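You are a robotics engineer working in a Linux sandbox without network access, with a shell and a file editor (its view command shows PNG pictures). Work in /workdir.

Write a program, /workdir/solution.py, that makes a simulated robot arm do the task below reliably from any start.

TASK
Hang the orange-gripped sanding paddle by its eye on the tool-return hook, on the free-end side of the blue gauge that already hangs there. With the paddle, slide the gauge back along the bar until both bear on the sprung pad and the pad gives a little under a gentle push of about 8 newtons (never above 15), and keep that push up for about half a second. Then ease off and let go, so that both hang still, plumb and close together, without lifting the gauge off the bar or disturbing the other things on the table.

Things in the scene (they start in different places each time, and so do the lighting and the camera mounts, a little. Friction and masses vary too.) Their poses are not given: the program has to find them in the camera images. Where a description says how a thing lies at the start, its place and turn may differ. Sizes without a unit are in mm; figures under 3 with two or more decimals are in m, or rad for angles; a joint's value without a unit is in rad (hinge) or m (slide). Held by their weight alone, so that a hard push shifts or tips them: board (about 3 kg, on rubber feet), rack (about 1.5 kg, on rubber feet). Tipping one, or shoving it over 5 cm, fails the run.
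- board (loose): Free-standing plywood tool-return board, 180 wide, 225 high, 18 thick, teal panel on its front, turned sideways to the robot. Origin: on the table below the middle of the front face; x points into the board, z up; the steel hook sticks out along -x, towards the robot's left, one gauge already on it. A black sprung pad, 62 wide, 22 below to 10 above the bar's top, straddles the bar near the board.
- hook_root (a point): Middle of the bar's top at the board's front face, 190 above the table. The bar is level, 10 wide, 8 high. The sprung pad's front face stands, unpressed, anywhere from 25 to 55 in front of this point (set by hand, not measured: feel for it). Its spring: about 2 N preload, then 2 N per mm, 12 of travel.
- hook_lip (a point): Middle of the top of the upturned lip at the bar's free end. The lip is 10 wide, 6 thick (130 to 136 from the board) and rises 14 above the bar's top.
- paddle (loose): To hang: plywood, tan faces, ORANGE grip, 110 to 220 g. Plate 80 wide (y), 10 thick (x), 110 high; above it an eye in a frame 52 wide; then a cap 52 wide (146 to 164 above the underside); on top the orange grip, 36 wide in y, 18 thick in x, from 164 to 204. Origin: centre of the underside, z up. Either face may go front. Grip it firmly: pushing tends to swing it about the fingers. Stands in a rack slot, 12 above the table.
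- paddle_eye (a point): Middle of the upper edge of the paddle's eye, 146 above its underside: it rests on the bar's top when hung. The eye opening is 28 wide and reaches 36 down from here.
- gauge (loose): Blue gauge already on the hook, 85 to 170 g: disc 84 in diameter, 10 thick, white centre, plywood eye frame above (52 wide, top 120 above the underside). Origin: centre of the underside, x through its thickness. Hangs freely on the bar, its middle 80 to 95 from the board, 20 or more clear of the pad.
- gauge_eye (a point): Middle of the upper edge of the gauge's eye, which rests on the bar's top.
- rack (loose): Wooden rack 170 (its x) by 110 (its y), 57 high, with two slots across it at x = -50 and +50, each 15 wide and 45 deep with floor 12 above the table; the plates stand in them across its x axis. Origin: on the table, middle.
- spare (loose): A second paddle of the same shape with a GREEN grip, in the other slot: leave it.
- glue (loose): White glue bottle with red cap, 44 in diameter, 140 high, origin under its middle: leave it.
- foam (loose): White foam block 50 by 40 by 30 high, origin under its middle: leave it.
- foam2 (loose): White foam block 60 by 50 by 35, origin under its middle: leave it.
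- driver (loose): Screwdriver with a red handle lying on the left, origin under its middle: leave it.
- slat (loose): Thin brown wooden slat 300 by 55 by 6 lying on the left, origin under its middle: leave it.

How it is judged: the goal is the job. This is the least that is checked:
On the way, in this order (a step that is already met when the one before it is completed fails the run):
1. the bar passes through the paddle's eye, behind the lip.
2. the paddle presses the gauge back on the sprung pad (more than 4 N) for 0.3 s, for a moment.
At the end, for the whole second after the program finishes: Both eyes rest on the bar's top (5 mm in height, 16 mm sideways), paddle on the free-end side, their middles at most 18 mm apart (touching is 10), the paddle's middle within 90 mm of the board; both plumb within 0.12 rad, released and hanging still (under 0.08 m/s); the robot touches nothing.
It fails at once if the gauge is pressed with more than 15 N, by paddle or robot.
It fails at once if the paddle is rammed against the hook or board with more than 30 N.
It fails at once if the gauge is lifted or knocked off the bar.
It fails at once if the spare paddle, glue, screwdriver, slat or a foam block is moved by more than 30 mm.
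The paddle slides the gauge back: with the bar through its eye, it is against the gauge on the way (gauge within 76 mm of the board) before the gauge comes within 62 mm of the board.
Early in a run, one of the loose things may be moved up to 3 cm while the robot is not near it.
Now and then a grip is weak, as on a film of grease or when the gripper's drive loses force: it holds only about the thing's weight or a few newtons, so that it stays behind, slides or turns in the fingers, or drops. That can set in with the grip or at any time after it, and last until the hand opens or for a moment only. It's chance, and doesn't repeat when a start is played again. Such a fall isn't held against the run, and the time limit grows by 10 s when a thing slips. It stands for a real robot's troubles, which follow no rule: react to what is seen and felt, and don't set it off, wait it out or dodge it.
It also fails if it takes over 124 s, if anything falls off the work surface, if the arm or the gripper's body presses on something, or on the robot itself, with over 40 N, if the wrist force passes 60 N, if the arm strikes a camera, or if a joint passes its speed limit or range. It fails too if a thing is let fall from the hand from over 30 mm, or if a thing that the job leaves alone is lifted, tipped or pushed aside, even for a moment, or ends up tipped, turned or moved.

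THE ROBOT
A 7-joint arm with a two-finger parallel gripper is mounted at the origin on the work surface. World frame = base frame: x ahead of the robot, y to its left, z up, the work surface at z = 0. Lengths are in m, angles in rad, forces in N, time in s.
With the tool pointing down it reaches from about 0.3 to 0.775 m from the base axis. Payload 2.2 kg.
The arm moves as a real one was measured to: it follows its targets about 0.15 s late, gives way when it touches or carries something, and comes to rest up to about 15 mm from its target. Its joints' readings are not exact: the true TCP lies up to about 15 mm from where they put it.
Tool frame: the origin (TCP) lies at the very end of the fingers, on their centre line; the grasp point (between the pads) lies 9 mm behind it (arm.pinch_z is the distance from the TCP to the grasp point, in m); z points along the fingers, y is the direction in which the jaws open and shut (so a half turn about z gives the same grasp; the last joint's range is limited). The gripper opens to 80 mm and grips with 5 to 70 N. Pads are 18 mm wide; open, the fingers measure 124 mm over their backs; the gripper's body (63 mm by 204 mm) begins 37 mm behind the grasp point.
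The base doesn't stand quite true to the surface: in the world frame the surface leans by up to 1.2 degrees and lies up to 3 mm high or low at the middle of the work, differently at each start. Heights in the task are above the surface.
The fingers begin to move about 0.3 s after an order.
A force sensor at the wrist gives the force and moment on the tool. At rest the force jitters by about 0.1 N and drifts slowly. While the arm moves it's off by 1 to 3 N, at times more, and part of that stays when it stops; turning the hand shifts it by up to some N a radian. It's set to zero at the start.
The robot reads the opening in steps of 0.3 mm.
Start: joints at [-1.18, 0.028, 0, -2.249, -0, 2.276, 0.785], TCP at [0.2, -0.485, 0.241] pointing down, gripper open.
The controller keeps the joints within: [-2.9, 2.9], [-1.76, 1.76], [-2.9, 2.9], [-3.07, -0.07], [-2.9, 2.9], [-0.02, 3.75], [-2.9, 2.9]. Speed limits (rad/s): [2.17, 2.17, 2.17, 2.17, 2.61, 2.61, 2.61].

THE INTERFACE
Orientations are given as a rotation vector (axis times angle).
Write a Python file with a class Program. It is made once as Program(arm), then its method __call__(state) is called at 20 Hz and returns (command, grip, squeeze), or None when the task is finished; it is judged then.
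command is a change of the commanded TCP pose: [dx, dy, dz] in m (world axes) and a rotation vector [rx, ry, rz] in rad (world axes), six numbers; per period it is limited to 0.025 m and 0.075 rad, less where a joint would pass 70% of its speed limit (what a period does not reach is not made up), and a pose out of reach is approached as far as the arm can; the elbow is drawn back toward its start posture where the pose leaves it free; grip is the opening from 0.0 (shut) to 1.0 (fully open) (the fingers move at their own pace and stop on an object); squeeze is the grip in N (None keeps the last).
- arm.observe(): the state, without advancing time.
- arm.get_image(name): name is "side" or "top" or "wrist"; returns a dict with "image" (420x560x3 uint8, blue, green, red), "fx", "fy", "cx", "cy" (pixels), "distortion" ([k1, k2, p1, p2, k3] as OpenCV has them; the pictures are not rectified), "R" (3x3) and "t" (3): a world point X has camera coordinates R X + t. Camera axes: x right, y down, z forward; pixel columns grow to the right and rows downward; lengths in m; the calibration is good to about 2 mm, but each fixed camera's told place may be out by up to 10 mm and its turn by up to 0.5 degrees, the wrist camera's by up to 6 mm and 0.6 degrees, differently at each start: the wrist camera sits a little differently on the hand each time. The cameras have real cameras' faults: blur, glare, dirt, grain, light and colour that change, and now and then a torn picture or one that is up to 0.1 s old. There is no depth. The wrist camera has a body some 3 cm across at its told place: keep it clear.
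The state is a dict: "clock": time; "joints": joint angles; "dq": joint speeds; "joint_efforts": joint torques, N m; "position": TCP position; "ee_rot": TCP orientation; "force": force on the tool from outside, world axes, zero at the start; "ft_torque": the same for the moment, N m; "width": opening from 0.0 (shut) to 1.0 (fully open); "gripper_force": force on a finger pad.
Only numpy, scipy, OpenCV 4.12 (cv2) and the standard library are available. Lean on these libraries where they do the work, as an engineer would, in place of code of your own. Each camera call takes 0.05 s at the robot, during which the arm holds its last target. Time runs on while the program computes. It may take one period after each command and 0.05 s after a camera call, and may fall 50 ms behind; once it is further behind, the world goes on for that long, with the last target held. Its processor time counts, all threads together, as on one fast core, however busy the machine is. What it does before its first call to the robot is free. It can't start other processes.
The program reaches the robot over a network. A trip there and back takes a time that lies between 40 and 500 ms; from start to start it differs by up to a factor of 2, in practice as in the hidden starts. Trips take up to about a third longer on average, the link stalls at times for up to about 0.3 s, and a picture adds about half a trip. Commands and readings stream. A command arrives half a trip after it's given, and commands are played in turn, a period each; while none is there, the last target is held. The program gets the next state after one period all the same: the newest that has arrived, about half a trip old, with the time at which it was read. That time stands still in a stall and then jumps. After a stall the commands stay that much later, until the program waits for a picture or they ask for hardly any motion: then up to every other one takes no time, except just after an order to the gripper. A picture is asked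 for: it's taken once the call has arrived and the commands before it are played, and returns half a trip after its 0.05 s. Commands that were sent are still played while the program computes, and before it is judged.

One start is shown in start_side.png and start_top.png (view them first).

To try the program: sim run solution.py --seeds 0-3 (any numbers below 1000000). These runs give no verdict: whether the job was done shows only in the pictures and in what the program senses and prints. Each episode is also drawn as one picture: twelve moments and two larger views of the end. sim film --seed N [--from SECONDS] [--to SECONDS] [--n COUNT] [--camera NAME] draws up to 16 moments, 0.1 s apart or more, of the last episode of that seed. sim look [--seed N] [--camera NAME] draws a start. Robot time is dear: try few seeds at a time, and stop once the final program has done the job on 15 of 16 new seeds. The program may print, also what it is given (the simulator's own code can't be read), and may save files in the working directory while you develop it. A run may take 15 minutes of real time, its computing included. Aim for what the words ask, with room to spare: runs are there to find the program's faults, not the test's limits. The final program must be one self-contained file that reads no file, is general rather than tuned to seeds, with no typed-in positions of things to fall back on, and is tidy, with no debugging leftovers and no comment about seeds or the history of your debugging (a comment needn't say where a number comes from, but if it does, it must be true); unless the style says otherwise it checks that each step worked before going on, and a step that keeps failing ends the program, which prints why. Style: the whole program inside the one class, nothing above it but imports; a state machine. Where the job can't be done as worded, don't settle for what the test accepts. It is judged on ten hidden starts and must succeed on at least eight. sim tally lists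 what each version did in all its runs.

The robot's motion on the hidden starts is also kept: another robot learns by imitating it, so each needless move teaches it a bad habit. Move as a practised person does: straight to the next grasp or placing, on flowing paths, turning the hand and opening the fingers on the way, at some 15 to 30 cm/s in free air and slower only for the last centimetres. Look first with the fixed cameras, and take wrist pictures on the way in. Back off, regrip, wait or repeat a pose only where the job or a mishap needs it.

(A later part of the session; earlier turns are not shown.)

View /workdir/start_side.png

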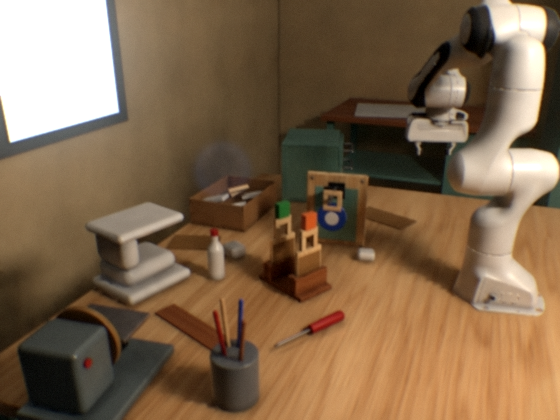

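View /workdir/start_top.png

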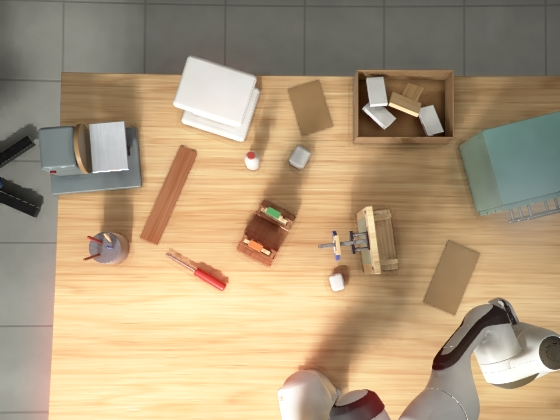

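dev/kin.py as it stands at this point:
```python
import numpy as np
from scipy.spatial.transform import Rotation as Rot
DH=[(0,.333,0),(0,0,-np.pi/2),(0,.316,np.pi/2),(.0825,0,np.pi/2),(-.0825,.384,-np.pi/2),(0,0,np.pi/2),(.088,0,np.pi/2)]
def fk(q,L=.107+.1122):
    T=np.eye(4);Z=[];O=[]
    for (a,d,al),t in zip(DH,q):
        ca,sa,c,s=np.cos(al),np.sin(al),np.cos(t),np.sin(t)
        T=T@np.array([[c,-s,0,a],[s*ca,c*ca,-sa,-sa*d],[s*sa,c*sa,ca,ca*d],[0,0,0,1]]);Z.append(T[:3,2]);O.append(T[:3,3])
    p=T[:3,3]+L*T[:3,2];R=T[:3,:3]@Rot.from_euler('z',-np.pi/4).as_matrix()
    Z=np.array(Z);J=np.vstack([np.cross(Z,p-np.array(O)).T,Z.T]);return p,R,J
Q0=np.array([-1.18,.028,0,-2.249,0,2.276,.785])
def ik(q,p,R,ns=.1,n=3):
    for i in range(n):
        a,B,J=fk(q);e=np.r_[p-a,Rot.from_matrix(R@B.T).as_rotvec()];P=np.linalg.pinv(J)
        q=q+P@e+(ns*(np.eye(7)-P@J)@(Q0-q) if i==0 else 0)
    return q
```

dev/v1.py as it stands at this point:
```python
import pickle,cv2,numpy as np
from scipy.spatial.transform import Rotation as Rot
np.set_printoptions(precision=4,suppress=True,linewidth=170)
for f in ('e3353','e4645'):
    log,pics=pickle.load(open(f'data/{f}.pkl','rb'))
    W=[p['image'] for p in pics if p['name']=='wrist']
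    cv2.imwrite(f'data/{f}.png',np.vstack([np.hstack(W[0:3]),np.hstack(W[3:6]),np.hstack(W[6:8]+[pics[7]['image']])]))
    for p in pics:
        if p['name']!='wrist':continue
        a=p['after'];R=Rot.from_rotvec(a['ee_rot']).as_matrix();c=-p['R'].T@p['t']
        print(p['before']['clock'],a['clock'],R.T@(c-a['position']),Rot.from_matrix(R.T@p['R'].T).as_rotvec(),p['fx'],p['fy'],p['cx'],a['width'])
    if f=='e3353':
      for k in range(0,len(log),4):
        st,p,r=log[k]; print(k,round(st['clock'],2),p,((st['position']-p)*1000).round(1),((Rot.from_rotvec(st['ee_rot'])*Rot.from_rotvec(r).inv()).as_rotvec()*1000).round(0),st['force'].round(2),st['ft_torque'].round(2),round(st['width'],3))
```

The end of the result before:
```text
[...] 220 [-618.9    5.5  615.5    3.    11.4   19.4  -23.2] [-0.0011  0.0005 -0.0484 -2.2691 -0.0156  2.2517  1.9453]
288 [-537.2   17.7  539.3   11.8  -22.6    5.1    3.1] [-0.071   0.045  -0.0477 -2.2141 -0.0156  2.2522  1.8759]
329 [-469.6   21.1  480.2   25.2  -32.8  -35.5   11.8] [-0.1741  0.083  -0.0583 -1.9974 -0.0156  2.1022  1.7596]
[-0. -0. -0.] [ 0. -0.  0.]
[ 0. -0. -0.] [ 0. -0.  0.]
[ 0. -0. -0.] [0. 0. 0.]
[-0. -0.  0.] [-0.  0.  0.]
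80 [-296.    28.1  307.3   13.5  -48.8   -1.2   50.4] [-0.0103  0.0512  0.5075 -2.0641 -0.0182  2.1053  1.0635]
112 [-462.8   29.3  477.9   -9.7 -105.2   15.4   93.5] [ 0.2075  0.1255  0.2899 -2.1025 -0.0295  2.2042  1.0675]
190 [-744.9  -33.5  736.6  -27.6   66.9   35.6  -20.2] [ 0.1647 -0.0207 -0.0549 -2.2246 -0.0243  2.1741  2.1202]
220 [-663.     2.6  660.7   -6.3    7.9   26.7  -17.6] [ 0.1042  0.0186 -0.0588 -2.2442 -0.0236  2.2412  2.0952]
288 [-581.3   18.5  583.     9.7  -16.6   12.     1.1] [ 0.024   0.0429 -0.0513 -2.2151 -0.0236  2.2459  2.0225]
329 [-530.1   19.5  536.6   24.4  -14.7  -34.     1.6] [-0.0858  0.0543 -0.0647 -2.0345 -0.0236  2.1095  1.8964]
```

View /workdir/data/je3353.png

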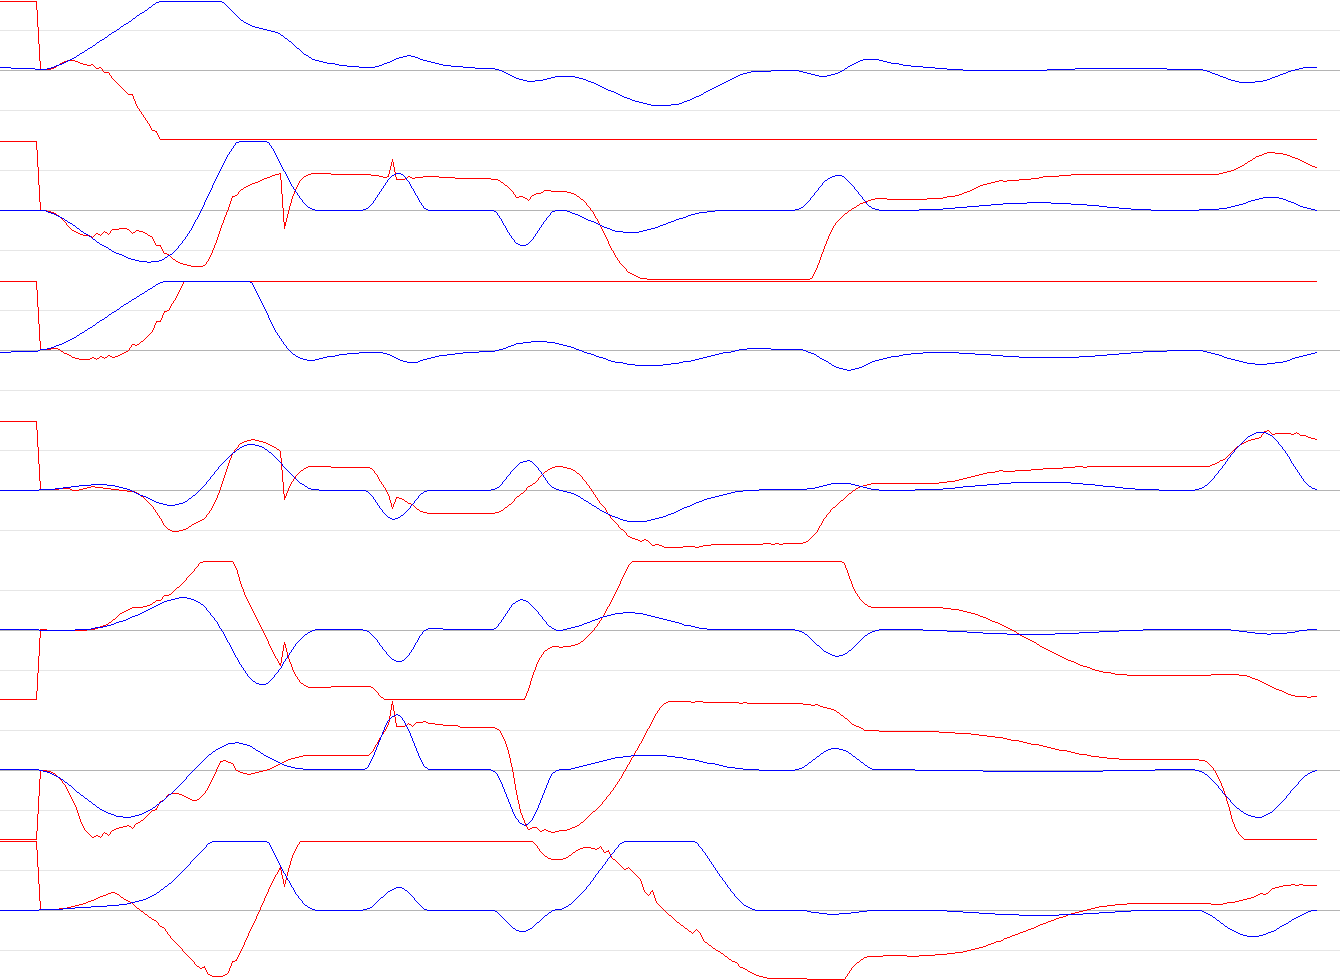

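```bash
cd /workdir; cat > dev/v3.py <<'E'
import pickle,cv2,sys;sys.path.insert(0,'dev')
from kin import *
np.set_printoptions(precision=3,suppress=True,linewidth=190)
log,pics=pickle.load(open('data/e3353.pkl','rb'))
for k in range(0,len(log),6):
    st=log[k][0];print(k,st['joints'],st['joint_efforts'].round(2))
def ik2(q,p,R,ns):
    for i in range(3):
        a,B,J=fk(q);e=np.r_[p-a,Rot.from_matrix(R@B.T).as_rotvec()];P=np.linalg.pinv(J)
        d=np.zeros(7);d[2]=-q[2]
        q=q+P@e+(ns*(np.eye(7)-P@J)@d if i==0 else 0)
    return q
for ns in (.01,.02,.03,.05,.1):
    q=log[0][0]['joints'].copy();Q=[]
    for st,p,r in log: q=ik2(q,p,Rot.from_rotvec(r).as_matrix(),ns);Q.append(q)
    Q=np.array(Q);M=np.array([l[0]['joints'] for l in log]);print(ns)
    for k in (80,112,190,220,288,329):print(k,((Q[k]-M[k])*1000).round(1))
E
python3 dev/v3.py
```

```text
0 [-1.18   0.031  0.    -2.248  0.     2.276  0.785] [ -0.59 -30.2   -0.54  21.19   0.49   2.44  -0.02]
6 [-1.18   0.031  0.    -2.248 -0.     2.276  0.785] [ -0.56 -30.19  -0.54  21.26   0.49   2.38  -0.04]
12 [-1.18   0.031  0.    -2.248  0.     2.276  0.785] [  0.18 -30.73   0.34  21.61   0.48   2.36  -0.03]
18 [-1.175  0.029  0.013 -2.246  0.     2.276  0.785] [  1.2  -33.11   0.85  22.72   0.62   1.87   0.03]
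24 [-1.143 -0.004  0.042 -2.24   0.     2.253  0.785] [  1.2  -32.     0.81  22.9    0.92   1.27   0.35]
30 [-1.083 -0.064  0.092 -2.232  0.     2.185  0.79 ] [  0.81 -29.94   0.28  23.08   1.51   1.3    0.56]
36 [-0.991 -0.136  0.16  -2.231  0.016  2.111  0.81 ] [  0.78 -27.32  -0.47  22.78   1.43   1.32   0.57]
42 [-0.867 -0.201  0.243 -2.233  0.047  2.046  0.847] [  0.5  -24.48  -1.45  21.3    1.47   1.37   0.56]
48 [-0.715 -0.246  0.339 -2.254  0.083  2.028  0.915] [  0.15 -21.92  -2.86  21.63   1.49   1.35   0.59]
54 [-0.554 -0.249  0.438 -2.259  0.103  2.028  1.016] [ -0.29 -18.36  -4.    22.59   1.41   3.05   0.54]
60 [-0.411 -0.192  0.518 -2.238  0.103  2.068  1.126] [ -0.59 -19.06  -3.95  23.65  -0.14   3.06   0.54]
66 [-0.293 -0.083  0.547 -2.172  0.055  2.099  1.226] [ -0.24 -23.12  -1.86  23.6   -0.03   3.16   0.45]
72 [-0.145  0.014  0.483 -2.103  0.003  2.106  1.289] [  0.87 -26.96  -0.56  23.6   -0.04   3.01   0.44]
78 [-0.144  0.014  0.481 -2.103  0.003  2.106  1.289] [  1.09 -26.95  -0.73  23.59  -0.04   2.99   0.45]
84 [-0.054  0.014  0.392 -2.102  0.003  2.106  1.289] [  0.81 -28.24  -0.67  23.61   0.04   3.     0.42]
90 [-0.053  0.014  0.39  -2.102  0.003  2.106  1.289] [  1.03 -28.16  -0.64  23.49   0.08   3.02   0.43]
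96 [-0.021  0.028  0.359 -2.105  0.001  2.116  1.29 ] [  0.87 -26.94  -0.51  20.32  -0.06   3.14   0.55]
102 [ 0.014  0.078  0.325 -2.137 -0.013  2.188  1.298] [  0.99 -31.87   0.23  21.94  -0.16   3.27   0.44]
108 [ 0.044  0.092  0.296 -2.142 -0.016  2.21   1.3  ] [  0.94 -32.03   0.18  21.2    0.13   3.16   0.48]
114 [ 0.072  0.092  0.268 -2.142 -0.016  2.211  1.3  ] [  0.94 -32.32   0.06  21.3    0.18   3.19   0.5 ]
120 [ 0.114  0.092  0.225 -2.142 -0.016  2.212  1.3  ] [  0.95 -32.82  -0.03  21.43   0.3    3.16   0.5 ]
126 [ 0.124  0.09   0.215 -2.141 -0.016  2.212  1.3  ] [  0.92 -35.4   -0.05  23.61   0.42   2.93   0.38]
132 [ 0.143  0.053  0.196 -2.119 -0.016  2.19   1.3  ] [  0.97 -32.97  -0.41  22.92   1.03   1.4    0.43]
138 [ 0.162  0.022  0.177 -2.102 -0.016  2.145  1.3  ] [  0.86 -31.16  -0.77  22.77   1.17   1.39   0.31]
144 [ 0.176  0.022  0.159 -2.102 -0.016  2.143  1.301] [  0.76 -31.31  -0.99  22.36   1.26   1.38   0.5 ]
150 [ 0.18   0.022  0.134 -2.106 -0.016  2.141  1.337] [  0.39 -32.34  -1.04  21.4    1.26   1.58   0.47]
156 [ 0.18   0.013  0.087 -2.131 -0.016  2.141  1.432] [ -0.84 -33.22  -0.73  21.61   1.25   2.08   0.47]
162 [ 0.159 -0.013  0.041 -2.173 -0.016  2.141  1.566] [ -0.58 -31.84  -0.71  21.4    1.22   2.91   0.47]
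168 [ 0.121 -0.033  0.004 -2.211 -0.016  2.148  1.713] [ -0.36 -31.12  -0.52  21.38   1.06   3.17   0.45]
174 [ 0.086 -0.042 -0.023 -2.238 -0.016  2.165  1.839] [ -0.17 -30.75  -0.51  21.26   1.04   3.2    0.46]
180 [ 0.06  -0.046 -0.036 -2.253 -0.016  2.176  1.927] [ -0.35 -30.57  -0.56  21.22   1.07   3.19   0.46]
186 [ 0.05  -0.047 -0.038 -2.257 -0.016  2.18   1.962] [ -0.62 -30.5   -0.69  21.03   1.2    3.23   0.48]
192 [ 0.049 -0.047 -0.038 -2.257 -0.016  2.18   1.968] [ -0.84 -30.41  -0.12  21.06   1.21   3.15   0.51]
198 [ 0.049 -0.047 -0.038 -2.257 -0.016  2.18   1.968] [ -0.83 -30.46  -0.11  21.1    1.14   3.24   0.49]
204 [ 0.042 -0.047 -0.038 -2.261 -0.016  2.187  1.968] [ -1.31 -28.43  -0.98  20.8    0.95   3.31   0.12]
210 [ 0.016 -0.028 -0.043 -2.269 -0.016  2.221  1.964] [ -0.7  -28.44  -0.81  21.32   0.74   3.28  -0.5 ]
216 [-0.    -0.    -0.048 -2.269 -0.016  2.25   1.946] [ -0.36 -30.2   -0.56  22.43   0.82   3.28  -0.46]
222 [-0.001  0.001 -0.048 -2.269 -0.016  2.252  1.945] [ -0.84 -29.93  -0.04  22.42   0.94   3.29  -0.56]
228 [-0.001  0.001 -0.048 -2.269 -0.016  2.252  1.945] [ -0.87 -29.92   0.04  22.39   0.79   3.24  -0.49]
234 [-0.002  0.001 -0.048 -2.269 -0.016  2.252  1.944] [ -0.91 -29.89   0.24  22.42   0.86   3.38  -0.54]
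240 [-0.006  0.001 -0.048 -2.269 -0.016  2.252  1.941] [ -0.91 -29.66   0.38  22.45   0.88   3.22  -0.58]
246 [-0.013  0.001 -0.048 -2.266 -0.016  2.252  1.934] [ -0.86 -29.11   0.37  22.45   0.89   3.22  -0.47]
252 [-0.023  0.008 -0.048 -2.258 -0.016  2.252  1.924] [ -0.88 -29.54   0.26  22.5    0.91   3.23  -0.56]
258 [-0.035  0.016 -0.048 -2.248 -0.016  2.252  1.912] [ -0.79 -29.94   0.02  22.52   0.87   3.12  -0.55]
264 [-0.048  0.026 -0.048 -2.236 -0.016  2.252  1.899] [ -0.83 -30.24  -0.07  22.48   0.93   3.    -0.43]
270 [-0.058  0.034 -0.048 -2.227 -0.016  2.252  1.888] [ -0.79 -30.51  -0.11  22.55   1.01   3.01  -0.59]
276 [-0.066  0.041 -0.048 -2.219 -0.016  2.252  1.881] [ -0.78 -30.81   0.14  22.52   0.95   2.83  -0.52]
282 [-0.069  0.044 -0.048 -2.215 -0.016  2.252  1.877] [ -0.9  -30.93   0.28  22.53   1.03   2.86  -0.52]
288 [-0.071  0.045 -0.048 -2.214 -0.016  2.252  1.876] [ -0.91 -30.94   0.52  22.57   1.03   2.9   -0.46]
294 [-0.077  0.045 -0.042 -2.214 -0.016  2.252  1.876] [ -0.83 -30.96   0.52  22.5    0.98   2.86  -0.44]
300 [-0.078  0.045 -0.041 -2.214 -0.016  2.252  1.876] [ -0.98 -31.02   0.33  22.64   0.94   2.83  -0.46]
306 [-0.089  0.045 -0.041 -2.2   -0.016  2.252  1.865] [ -1.3  -31.39  -0.58  23.1    0.95   2.02  -0.56]
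312 [-0.124  0.046 -0.042 -2.148 -0.016  2.222  1.829] [ -0.87 -31.36  -1.02  23.22   0.94   1.55  -0.51]
318 [-0.153  0.059 -0.055 -2.067 -0.016  2.155  1.786] [ -0.42 -31.94  -0.66  23.27   1.19   1.49  -0.51]
324 [-0.171  0.076 -0.058 -2.01  -0.016  2.112  1.763] [ -0.48 -32.94  -0.59  23.4    1.25   1.51  -0.52]
0.01
80 [-199.1   15.7  204.6   11.8  -24.5    7.3   34.5]
112 [-290.1    5.3  296.8  -11.9  -51.2   23.6   55.6]
190 [-302.1  -24.   296.8  -27.4   38.5   34.9   -2.6]
220 [-248.     4.6  244.3    3.    14.3   19.4  -25.3]
288 [-161.2   10.7  160.    11.6    7.6    5.5  -18.6]
329 [-104.    12.4  102.9   24.9   10.8  -34.6  -18.8]
0.02
80 [-74.1  13.2  78.5  11.8 -19.4   7.3  30.9]
112 [-117.    -3.3  120.7  -12.1  -27.9   24.6   38.9]
190 [-114.2  -21.8  110.9  -27.4   22.    35.1    9.7]
220 [-80.4   4.5  76.6   3.   15.5  19.4 -26.1]
288 [-41.7  10.3  39.7  11.6  16.2   5.6 -24.9]
329 [-15.1  12.4  11.4  24.9  20.7 -34.6 -25.7]
0.03
80 [ 26.5  11.8 -22.9  11.7 -15.9   7.4  28.3]
112 [  3.   -7.   -1.1 -12.2 -13.7  24.9  28.8]
190 [-34.1 -21.6  31.6 -27.4  15.1  35.1  14.8]
220 [-24.4   4.5  20.6   3.   15.8  19.4 -26.4]
288 [-21.6  10.3  19.3  11.6  17.7   5.6 -25.9]
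329 [-10.3  12.4   6.4  24.9  21.3 -34.6 -26.1]
0.05
80 [ 173.5   10.4 -170.9   11.7  -11.3    7.4   25. ]
112 [ 143.5   -9.4 -143.6  -12.3    1.7   25.2   17.8]
190 [  6.2 -21.7  -8.4 -27.4  11.7  35.1  17.3]
220 [-10.9   4.5   7.1   3.   15.9  19.4 -26.5]
288 [-29.8  10.3  27.6  11.6  17.1   5.6 -25.5]
329 [-26.1  12.3  22.7  24.9  19.5 -34.6 -24.9]
0.1
80 [ 358.     9.4 -356.5   11.7   -6.     7.4   21.2]
112 [ 253.   -10.1 -254.6  -12.3   13.3   25.2    9.5]
190 [-12.1 -21.6   9.7 -27.4  13.2  35.1  16.2]
220 [-34.5   4.5  30.8   3.   15.8  19.4 -26.4]
288 [-44.   10.3  41.9  11.6  16.1   5.6 -24.7]
329 [-45.2  12.3  42.3  24.9  17.4 -34.6 -23.4]
```

```bash
cd /workdir; python3 - <<'E'
import pickle,cv2,numpy as np
log,pics=pickle.load(open('data/e4645.pkl','rb'));W=[p['image'] for p in pics if p['name']=='wrist']
log,pics=pickle.load(open('data/e3353.pkl','rb'));V=[p['image'] for p in pics if p['name']=='wrist']
z=lambda im,x,y,w,h,f:cv2.resize((255*(im[y:y+h,x:x+w]/255.)**.7).astype(np.uint8),None,fx=f,fy=f,interpolation=cv2.INTER_CUBIC)
cv2.imwrite('data/z1.png',np.hstack([z(W[3],230,0,180,300,3.5),z(V[6],220,0,180,300,3.5),z(W[6],220,0,180,300,3.5)]))
cv2.imwrite('data/z2.png',np.vstack([z(W[1],170,275,300,90,6),z(V[1],170,275,300,90,6)]))
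E
```

View /workdir/data/z1.png

View /workdir/data/z2.png

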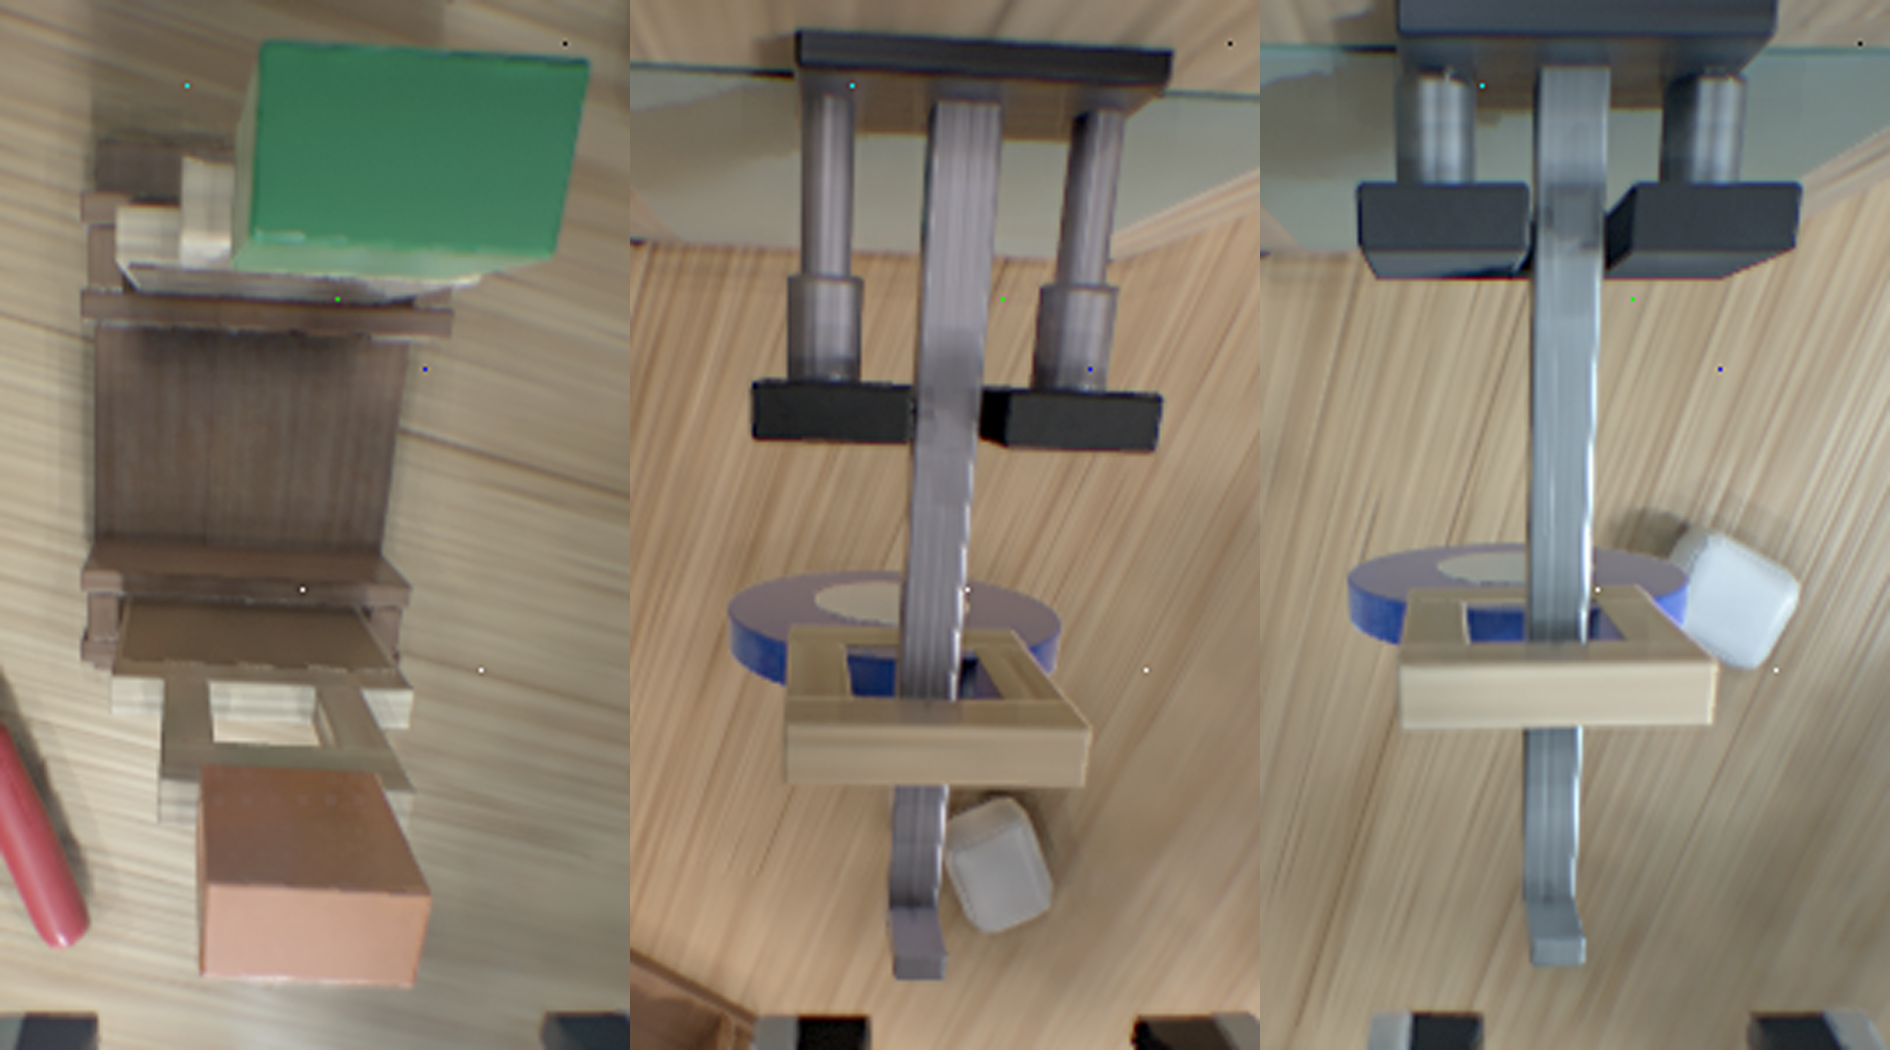

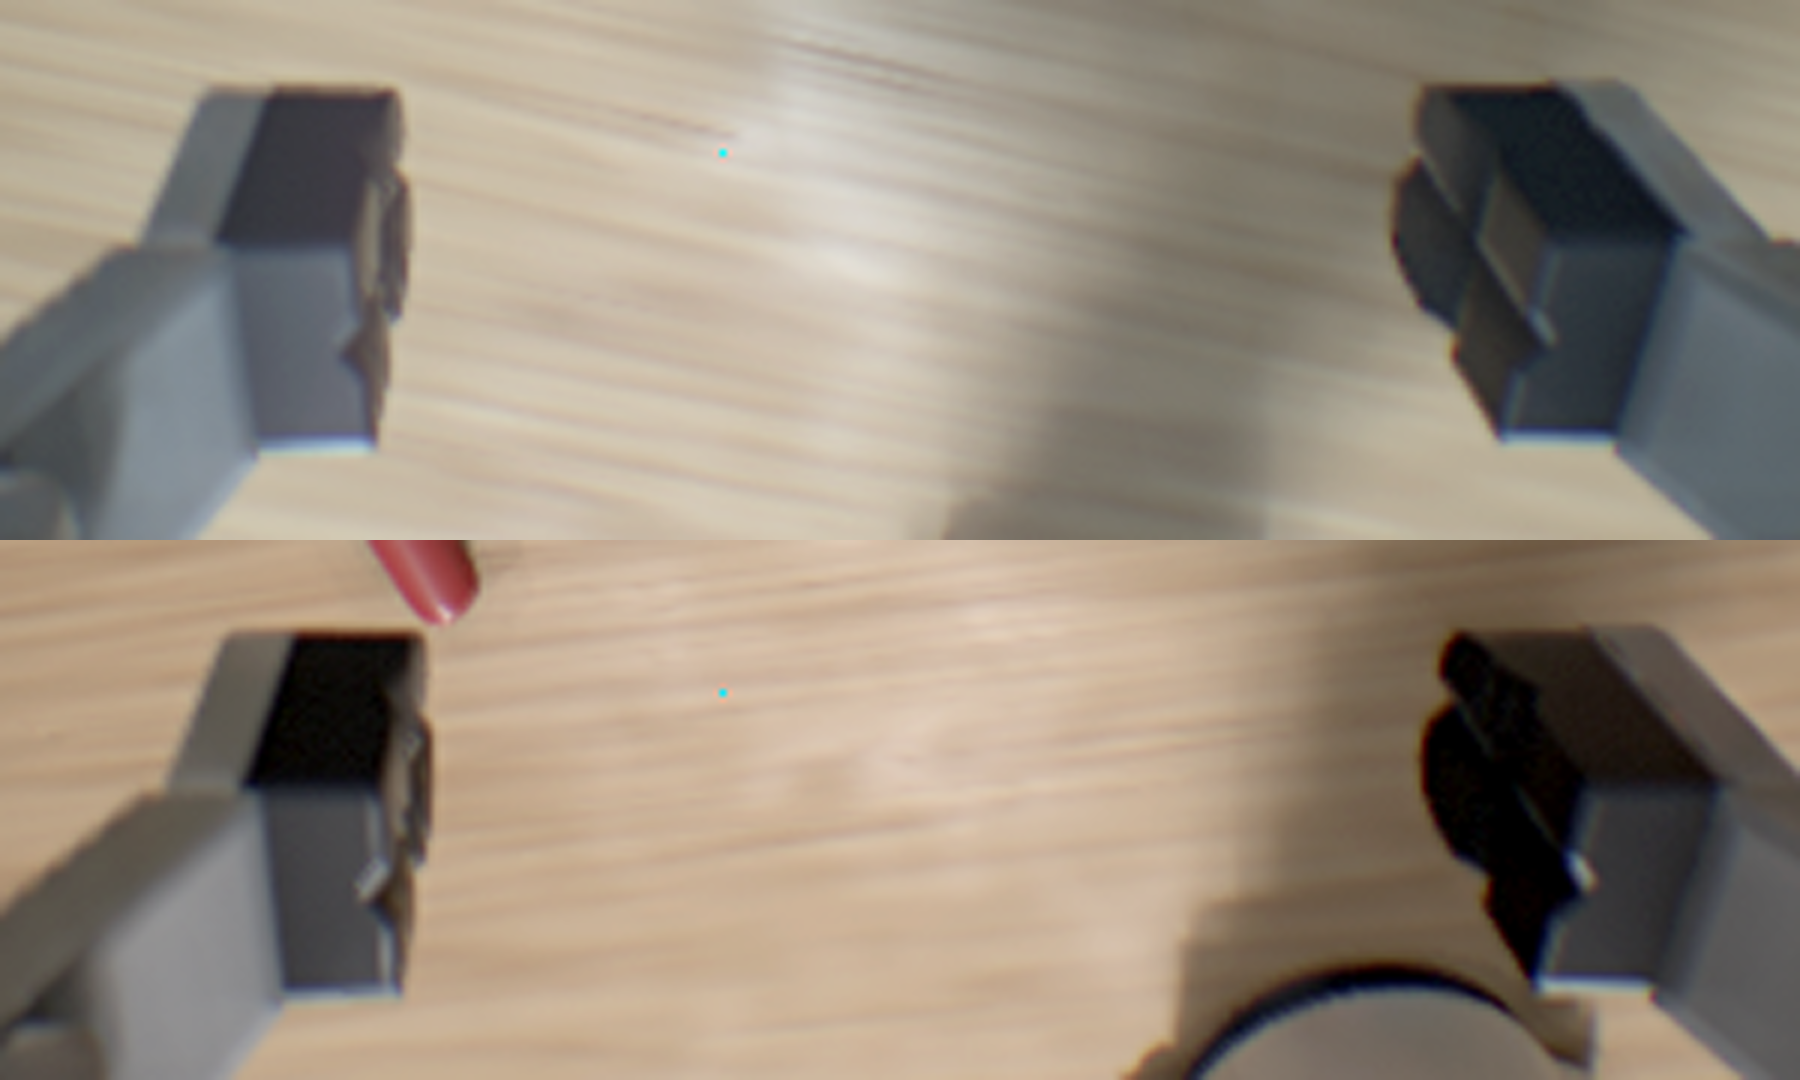

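```bash
cd /workdir; mkdir -p data/wr; for s in $(seq 8 27); do f=$(sim look --seed $s --camera wrist | awk '{print $2}'); mv $f data/wr/s$s.png; done; rm pics/look_*
cat > dev/vision.py <<'E'
import itertools

import cv2
import numpy as np
from scipy.optimize import least_squares
from scipy.spatial.transform import Rotation


class Program:
    # Shapes are boxes (x0, x1, y0, y1, z0, z1, part) in mm, in the thing's own frame.
    BODY, GAUGE, PAD = 0, 1, 2
    # The paddle's frame here is at the middle of the top of its grip.
    PADDLE = [(-9, 9, -18, 18, -40, 0, BODY), (-5, 5, -26, 26, -58, -40, BODY),
              (-5, 5, -26, -14, -94, -58, BODY), (-5, 5, 14, 26, -94, -58, BODY),
              (-5, 5, -40, 40, -204, -94, BODY)]
    # The board's frame here is at the hook's root; gauge and pad are at mid range.
    BOARD = [(0, 18, -90, 90, -190, 35, BODY), (-136, -5, -5, 5, -8, 0, BODY),
             (-136, -130, -5, 5, 0, 14, BODY), (-5, 0, -30, 30, -24, 12, BODY),
             (-93, -83, -26, 26, 0, 10, GAUGE), (-93, -83, -26, -14, -36, 0, GAUGE),
             (-93, -83, 14, 26, -36, 0, GAUGE),
             (-40, -32, -31, -7, -22, 10, PAD), (-40, -32, 7, 31, -22, 10, PAD)]
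    DISC = (-93, -83, -68, 42, GAUGE)  # x0, x1, height of the middle, radius, part
    RACK = [(-85, 85, -55, 55, 0, 12, BODY)] + [
        (x - 4, x + 4, -55, 55, 12, 57, BODY) for x in (-61.5, -38.5, 38.5, 61.5)]

    # ------------------------------------------------------------------ vision

    @staticmethod
    def edge_model(boxes, step, disc=None):
        """Points on a shape's edges: place, direction, the two faces' normals and part."""
        boxes = np.array(boxes, float)
        low, high, axes = boxes[:, 0:6:2], boxes[:, 1:6:2], np.eye(3)
        rows = []
        for lo, hi, part in zip(low, high, boxes[:, 6]):
            for a, s, t in itertools.product(range(3), (-1, 1), (-1, 1)):
                n, m = s * axes[a - 1], t * axes[a - 2]
                count = max(1, round((hi[a] - lo[a]) / step))
                middle = (lo + hi) / 2 + (n + m) * (hi - lo) / 2
                for u in (np.arange(count) + 0.5) / count - 0.5:
                    rows.append([*(middle + u * (hi - lo) * axes[a]), *axes[a], *n, *m, part])
        if disc:
            x0, x1, z, radius, part = disc
            for a in np.arange(0, 2 * np.pi, step / radius):
                c, s = np.cos(a), np.sin(a)
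                for x, side in ((x0, -1), (x1, 1)):
                    rows.append([x, radius * c, z + radius * s, 0, -s, c, side, 0, 0, 0, c, s, part])
        rows = np.array(rows)
        p, n, m = rows[:, :3], rows[:, 6:9], rows[:, 9:12]

        def solid(offset):
            q = (p + 0.2 * offset)[:, None]
            return ((q > low) & (q < high)).all(2).any(1)

        rows = rows[solid(n + m) | ~(solid(n - m) | solid(m - n))]  # drop flush seams
        return {"p": rows[:, :3] / 1000, "d": rows[:, 3:6], "n": rows[:, 6:9], "m": rows[:, 9:12],
                "part": rows[:, 12], "low": low / 1000, "high": high / 1000, "step": step / 1000}

    @staticmethod
    def pixels(view, points):
        """Where world points lie in a picture."""
        c = points @ view["R"].T + view["t"]
        return c[..., :2] / np.maximum(c[..., 2:], 1e-3) * view["f"] + view["c"]

    @staticmethod
    def make_view(shot):
        """A picture without distortion, with its pinhole camera."""
        K = np.array([[shot["fx"], 0, shot["cx"]], [0, shot["fy"], shot["cy"]], [0, 0, 1]])
        image = shot["image"]
        if np.any(shot["distortion"]):
            image = cv2.undistort(image, K, np.asarray(shot["distortion"], float))
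        R, t = np.asarray(shot["R"]), np.asarray(shot["t"])
        return {"image": image.astype(np.float32), "R": R, "t": t, "eye": -R.T @ t,
                "f": K[[0, 1], [0, 1]], "c": K[:2, 2]}

    @staticmethod
    def edge_maps(view, blur):
        """Edge strength, 0 to 1, for each of eight edge directions."""
        log = np.log(cv2.GaussianBlur(view["image"], (0, 0), blur) + 15)
        mix = np.float32([[0.33, 0.33, 0.33], [0, -1.5, 1.5], [1.5, -1.5, 0]])
        log = cv2.transform(log, mix * blur / 8)
        gx, gy = cv2.Sobel(log, -1, 1, 0), cv2.Sobel(log, -1, 0, 1)
        total = np.ones((1, 3), np.float32)
        xx, xy, yy = (cv2.transform(a * b, total) for a, b in ((gx, gx), (gx, gy), (gy, gy)))
        along = [np.sqrt(np.abs(c * c * xx + 2 * c * s * xy + s * s * yy))
                 for c, s in ((float(np.cos(a)), float(np.sin(a))) for a in np.arange(8) * np.pi / 8)]
        floor = 0.02 + 2 * float(np.median(np.sqrt(xx + yy)[::4, ::4]))
        maps = np.maximum(np.roll(along, 4, axis=0) - along, 0)
        maps /= maps + floor
        maps[:, [0, -1]] = maps[:, :, [0, -1]] = 0.1  # what is out of the picture counts as plain
        return maps

    @staticmethod
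    def visible(view, model, pose, points):
        """Which of a model's edge points the camera can see, were its picture wide enough."""
        ray = pose[1].inv().apply(view["eye"] - pose[0]) - points
        unit = ray / np.linalg.norm(ray, axis=1, keepdims=True)
        facing = np.sort([(unit * model["n"]).sum(1), (unit * model["m"]).sum(1)], axis=0)
        seen = (facing[1] > 0) & ((facing[0] < 0) | (facing[0] > 0.15))
        seen &= np.abs((unit * model["d"]).sum(1)) < 0.97
        start, ray = model["p"][:, None], ray[:, None] + 1e-9
        a, b = (model["low"] + 2e-4 - start) / ray, (model["high"] - 2e-4 - start) / ray
        enter, leave = np.minimum(a, b).max(2), np.maximum(a, b).min(2)
        return seen & ~((enter < leave) & (leave > 0)).any(1)

    def search(self, view, maps, model, pose, shifts, turns, slides=()):
        """Score a model over a grid of shifts and turns about z; returns (score, pose, slid).

        slides lists (part, offsets): parts that may lie at several places along the model's x.
        """
        best = (-1.0, pose, [])
        size = np.array(maps.shape[:0:-1]) - 1
        moved = (shifts @ view["R"].T).astype(np.float32)
        for turn in turns:
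            rot = Rotation.from_rotvec([0, 0, turn]) * pose[1]
            seen = self.visible(view, model, (pose[0], rot), model["p"])
            world, part = rot.apply(model["p"][seen]) + pose[0], model["part"][seen]
            run = self.pixels(view, world + 1e-3 * rot.apply(model["d"][seen])) - self.pixels(view, world)
            layer = np.round(np.arctan2(run[:, 1], run[:, 0]) * 8 / np.pi).astype(np.int32) % 8

            def strength(chosen, offset):
                c = (world[chosen] + rot.apply([offset, 0, 0])) @ view["R"].T + view["t"]
                x, y, z = (c[None, :, i].astype(np.float32) + moved[:, i, None] for i in range(3))
                u, v = (np.clip(a / z * float(view["f"][i]) + float(view["c"][i] + 0.5), 0,
                                float(size[i])).astype(np.int32) for i, a in enumerate((x, y)))
                return maps[layer[chosen], v, u].sum(1)

            score = strength(~np.isin(part, [p for p, _ in slides]), 0)
            tables = [np.array([strength(part == p, o) for o in offsets]) for p, offsets in slides]
            score = (score + sum(table.max(0) for table in tables)) / len(world)
            k = score.argmax()
            if score[k] > best[0]:
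                slid = [offsets[table[:, k].argmax()] for (_, offsets), table in zip(slides, tables)]
                best = (float(score[k]), (pose[0] + shifts[k], rot), slid)
        return best

    def refine(self, view, model, pose, spread, joints=(), reaches=(5, 3, 2, 2)):
        """Fit a model to the edges near it; returns (share of edges found, pose, joint values).

        spread is how far the pose may be out: world x, y, z, then turns about the model's axes.
        joints lists (motion of each point per unit, first value, spread) for movable parts.
        """
        fields = np.array([j[0] for j in joints]).reshape(len(joints), len(model["p"]), 3)
        first = np.r_[np.zeros(6), [j[1] for j in joints]]
        spread = np.r_[spread, [j[2] for j in joints]]
        image = cv2.GaussianBlur(view["image"], (0, 0), 0.7)
        size = np.array(image.shape[1::-1])

        def unpack(x):
            x = first + x * spread
            points = model["p"] + np.tensordot(x[6:], fields, 1)
            return (pose[0] + x[:3], pose[1] * Rotation.from_rotvec(x[3:6])), points, x[6:]

        x = np.zeros(len(first))
        for reach in reaches:
            now, points, _ = unpack(x)
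            world = now[1].apply(points) + now[0]
            uv = self.pixels(view, world)
            seen = self.visible(view, model, now, points) & ((uv > 6) & (uv < size - 6)).all(1)
            if seen.sum() < 12:
                return 0.0, pose, first[6:]
            uv = uv[seen]
            run = self.pixels(view, world[seen] + model["step"] * now[1].apply(model["d"][seen])) - uv
            normal = run[:, ::-1] * [1, -1] / np.linalg.norm(run, axis=1, keepdims=True)
            shift, weight = self.nearest_edges(image, uv, run, normal, reach)
            goal = uv + shift[:, None] * normal

            def miss(x):
                now, points, _ = unpack(x)
                return ((self.pixels(view, now[1].apply(points[seen]) + now[0]) - goal) * normal).sum(1)

            def residuals(x):
                error = miss(x) / (0.25 * reach)
                return np.r_[weight * np.sign(error) * np.sqrt(np.log1p(error ** 2)), x]

            x = least_squares(residuals, x, method="lm", max_nfev=6 * (len(x) + 1), ftol=1e-3).x
        found = np.mean((np.abs(miss(x)) < 1) & (weight > 0.3))
        now, _, values = unpack(x)
        return float(found), now, values

    @staticmethod
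    def nearest_edges(image, uv, run, normal, reach):
        """For each short piece of edge: how far along its normal the picture has one, and how clear."""
        offsets = np.arange(-reach - 1, reach + 1.1, 0.5)
        taps = uv[:, None, None] + offsets[None, :, None, None] * normal[:, None, None] \
            + np.linspace(-0.4, 0.4, 5)[None, None, :, None] * run[:, None, None]
        colour = cv2.remap(image, taps.reshape(len(uv), -1, 2).astype(np.float32), None, cv2.INTER_CUBIC)
        colour = colour.reshape(len(uv), len(offsets), 5, 3).mean(2)
        slope = np.linalg.norm(colour[:, 2:] - colour[:, :-2], axis=2) / (colour.mean((1, 2))[:, None] + 30)
        left, middle, right = slope[:, :-2], slope[:, 1:-1], slope[:, 2:]
        peaks = middle * ((middle >= left) & (middle > right))
        k = (peaks * np.exp(-(offsets[2:-2] / reach) ** 2)).argmax(1)
        left, middle, right, peak = (a[np.arange(len(uv)), k] for a in (left, middle, right, peaks))
        between = np.clip(0.25 * (right - left) / (2 * middle - left - right + 1e-9), -0.25, 0.25)
        return offsets[2:-2][k] + between, peak / (peak + 0.08)

    @staticmethod
    def grid(reach, step, heights=(0.0,)):
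        """Level shifts within a circle, at each of some heights."""
        side = np.arange(-round(reach / step), round(reach / step) + 1) * step
        shifts = np.stack(np.meshgrid(side, side, heights), -1).reshape(-1, 3)
        return shifts[np.hypot(shifts[:, 0], shifts[:, 1]) <= reach + step / 2]
E
cat > dev/util.py <<'E'
import numpy as np,cv2,pickle,time
from scipy.spatial.transform import Rotation as Rot
np.set_printoptions(precision=4,suppress=True,linewidth=190)
def draw(P,view,items,f=3,crop=None,half=(110,110),gam=.7):
    im=cv2.resize((255*(view['image']/255.)**gam).astype(np.uint8),None,fx=f,fy=f,interpolation=cv2.INTER_CUBIC);U=[]
    for it in items:
        model,pose=it[:2];pts=it[2] if len(it)>2 else model['p']
        s=P.visible(view,model,pose,pts);uv=P.pixels(view,pose[1].apply(pts[s])+pose[0]);U.append(uv)
        for u in uv:
            if np.abs(u).max()<2000: cv2.circle(im,tuple((((u+.5)*f-.5)*8).round().astype(int)),8,(0,255,255) if len(U)%2 else (255,0,255),-1,cv2.LINE_AA,3)
    if crop is None:
        c=np.clip(np.median(np.vstack(U),0),half,np.array([560,420])-half).astype(int);crop=(c[0]-half[0],c[1]-half[1],2*half[0],2*half[1])
    x,y,w,h=crop;return im[y*f:(y+h)*f,x*f:(x+w)*f]
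def sheet(name,T,n):
    T=T+[T[0]*0]*(-len(T)%n);cv2.imwrite(name,np.vstack([np.hstack(T[i:i+n]) for i in range(0,len(T),n)]))
Z=lambda a:Rot.from_rotvec([0,0,a])
E
cat > dev/t1.py <<'E'
import sys;sys.path.insert(0,'dev')
from util import *
from vision import Program
P=Program();pm=P.edge_model(P.PADDLE,5);bm=P.edge_model(P.BOARD,5,P.DISC);rm=P.edge_model(P.RACK,8)
g=(bm['part']==1)[:,None];pd=(bm['part']==2)[:,None]
T=[];T2=[]
for f,o,ry,root,yaw in (('e3353',[.518,.182],-.184,[.58,-.18],-1.187),('e4645',[.493,.265],.2125,[.5767,-.134],-1.239)):
    log,pics=pickle.load(open(f'data/{f}.pkl','rb'));W=[P.make_view(p) for p in pics if p['name']=='wrist']
    for v in W[1:4]:
        t=time.time();maps=P.edge_maps(v,2.);t1=time.time()
        sc,pose,_=P.search(v,maps,pm,(np.r_[o,.216],Z(ry)),P.grid(.05,.003,(-.01,0,.01)),[-.08,0,.08]);t2=time.time()
        q,pose2,_=P.refine(v,pm,pose,[.01,.01,.01,.02,.05,.05]);print(round(sc,2),pose[0],round(q,2),pose2[0],pose2[1].as_euler('xyz'),np.diff([t,t1,t2,time.time()]))
        rp=(pose2[0]+pose2[1].apply([.05,0,-.216]),pose2[1]);q,rp,_=P.refine(v,rm,rp,[.01,.01,.01,.02,.02,.05]);print('  rack',q,rp[0])
        T.append(draw(P,v,[(pm,pose2),(rm,rp)],crop=(210,0,170,290)))
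    for v in W[4:8]:
        t=time.time();maps=P.edge_maps(v,2.);t1=time.time()
        sc,pose,sl=P.search(v,maps,bm,(np.r_[root,.19],Z(yaw)),P.grid(.04,.003,(-.01,0,.01)),[-.06,0,.06],[(1,[-.006,0,.006]),(2,np.arange(-.014,.015,.004))]);t2=time.time()
        J=[(g*[1,0,0],sl[0],.005),(pd*[1,0,0],sl[1],.005),(g*[0,1,0],0,.003),(g*np.cross([0,0,1],bm['p']-[-.088,0,0]),0,.03)]
        q,pose2,val=P.refine(v,bm,pose,[.01,.01,.01,.015,.015,.05],J);print(round(sc,2),pose[0],round(q,2),pose2[0],'lip',pose2[0]+pose2[1].apply([-.133,0,0]),pose2[1].as_euler('xyz'),val,np.diff([t,t1,t2,time.time()]))
        T2.append(draw(P,v,[(bm,pose2,bm['p']+sum(j[0]*a for j,a in zip(J,val)))],crop=(230,0,160,300)))
sheet('data/o1.png',T,3);sheet('data/o2.png',T2,4)
E
python3 dev/t1.py
```

View /workdir/data/o1.png

View /workdir/data/o2.png

```text
Traceback (most recent call last):
  File "/workdir/dev/t1.py", line 3, in <module>
    from vision import Program
  File "/workdir/dev/vision.py", line 9, in <module>
    class Program:
  File "/workdir/dev/vision.py", line 24, in Program
    (x - 4, x + 4, -55, 55, 12, 57, BODY) for x in (-61.5, -38.5, 38.5, 61.5)]
                                    ^^^^
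NameError: name 'BODY' is not defined
```

```text
The path /workdir/data/o1.png does not exist. Please provide a valid path.
```

```text
The path /workdir/data/o2.png does not exist. Please provide a valid path.
```

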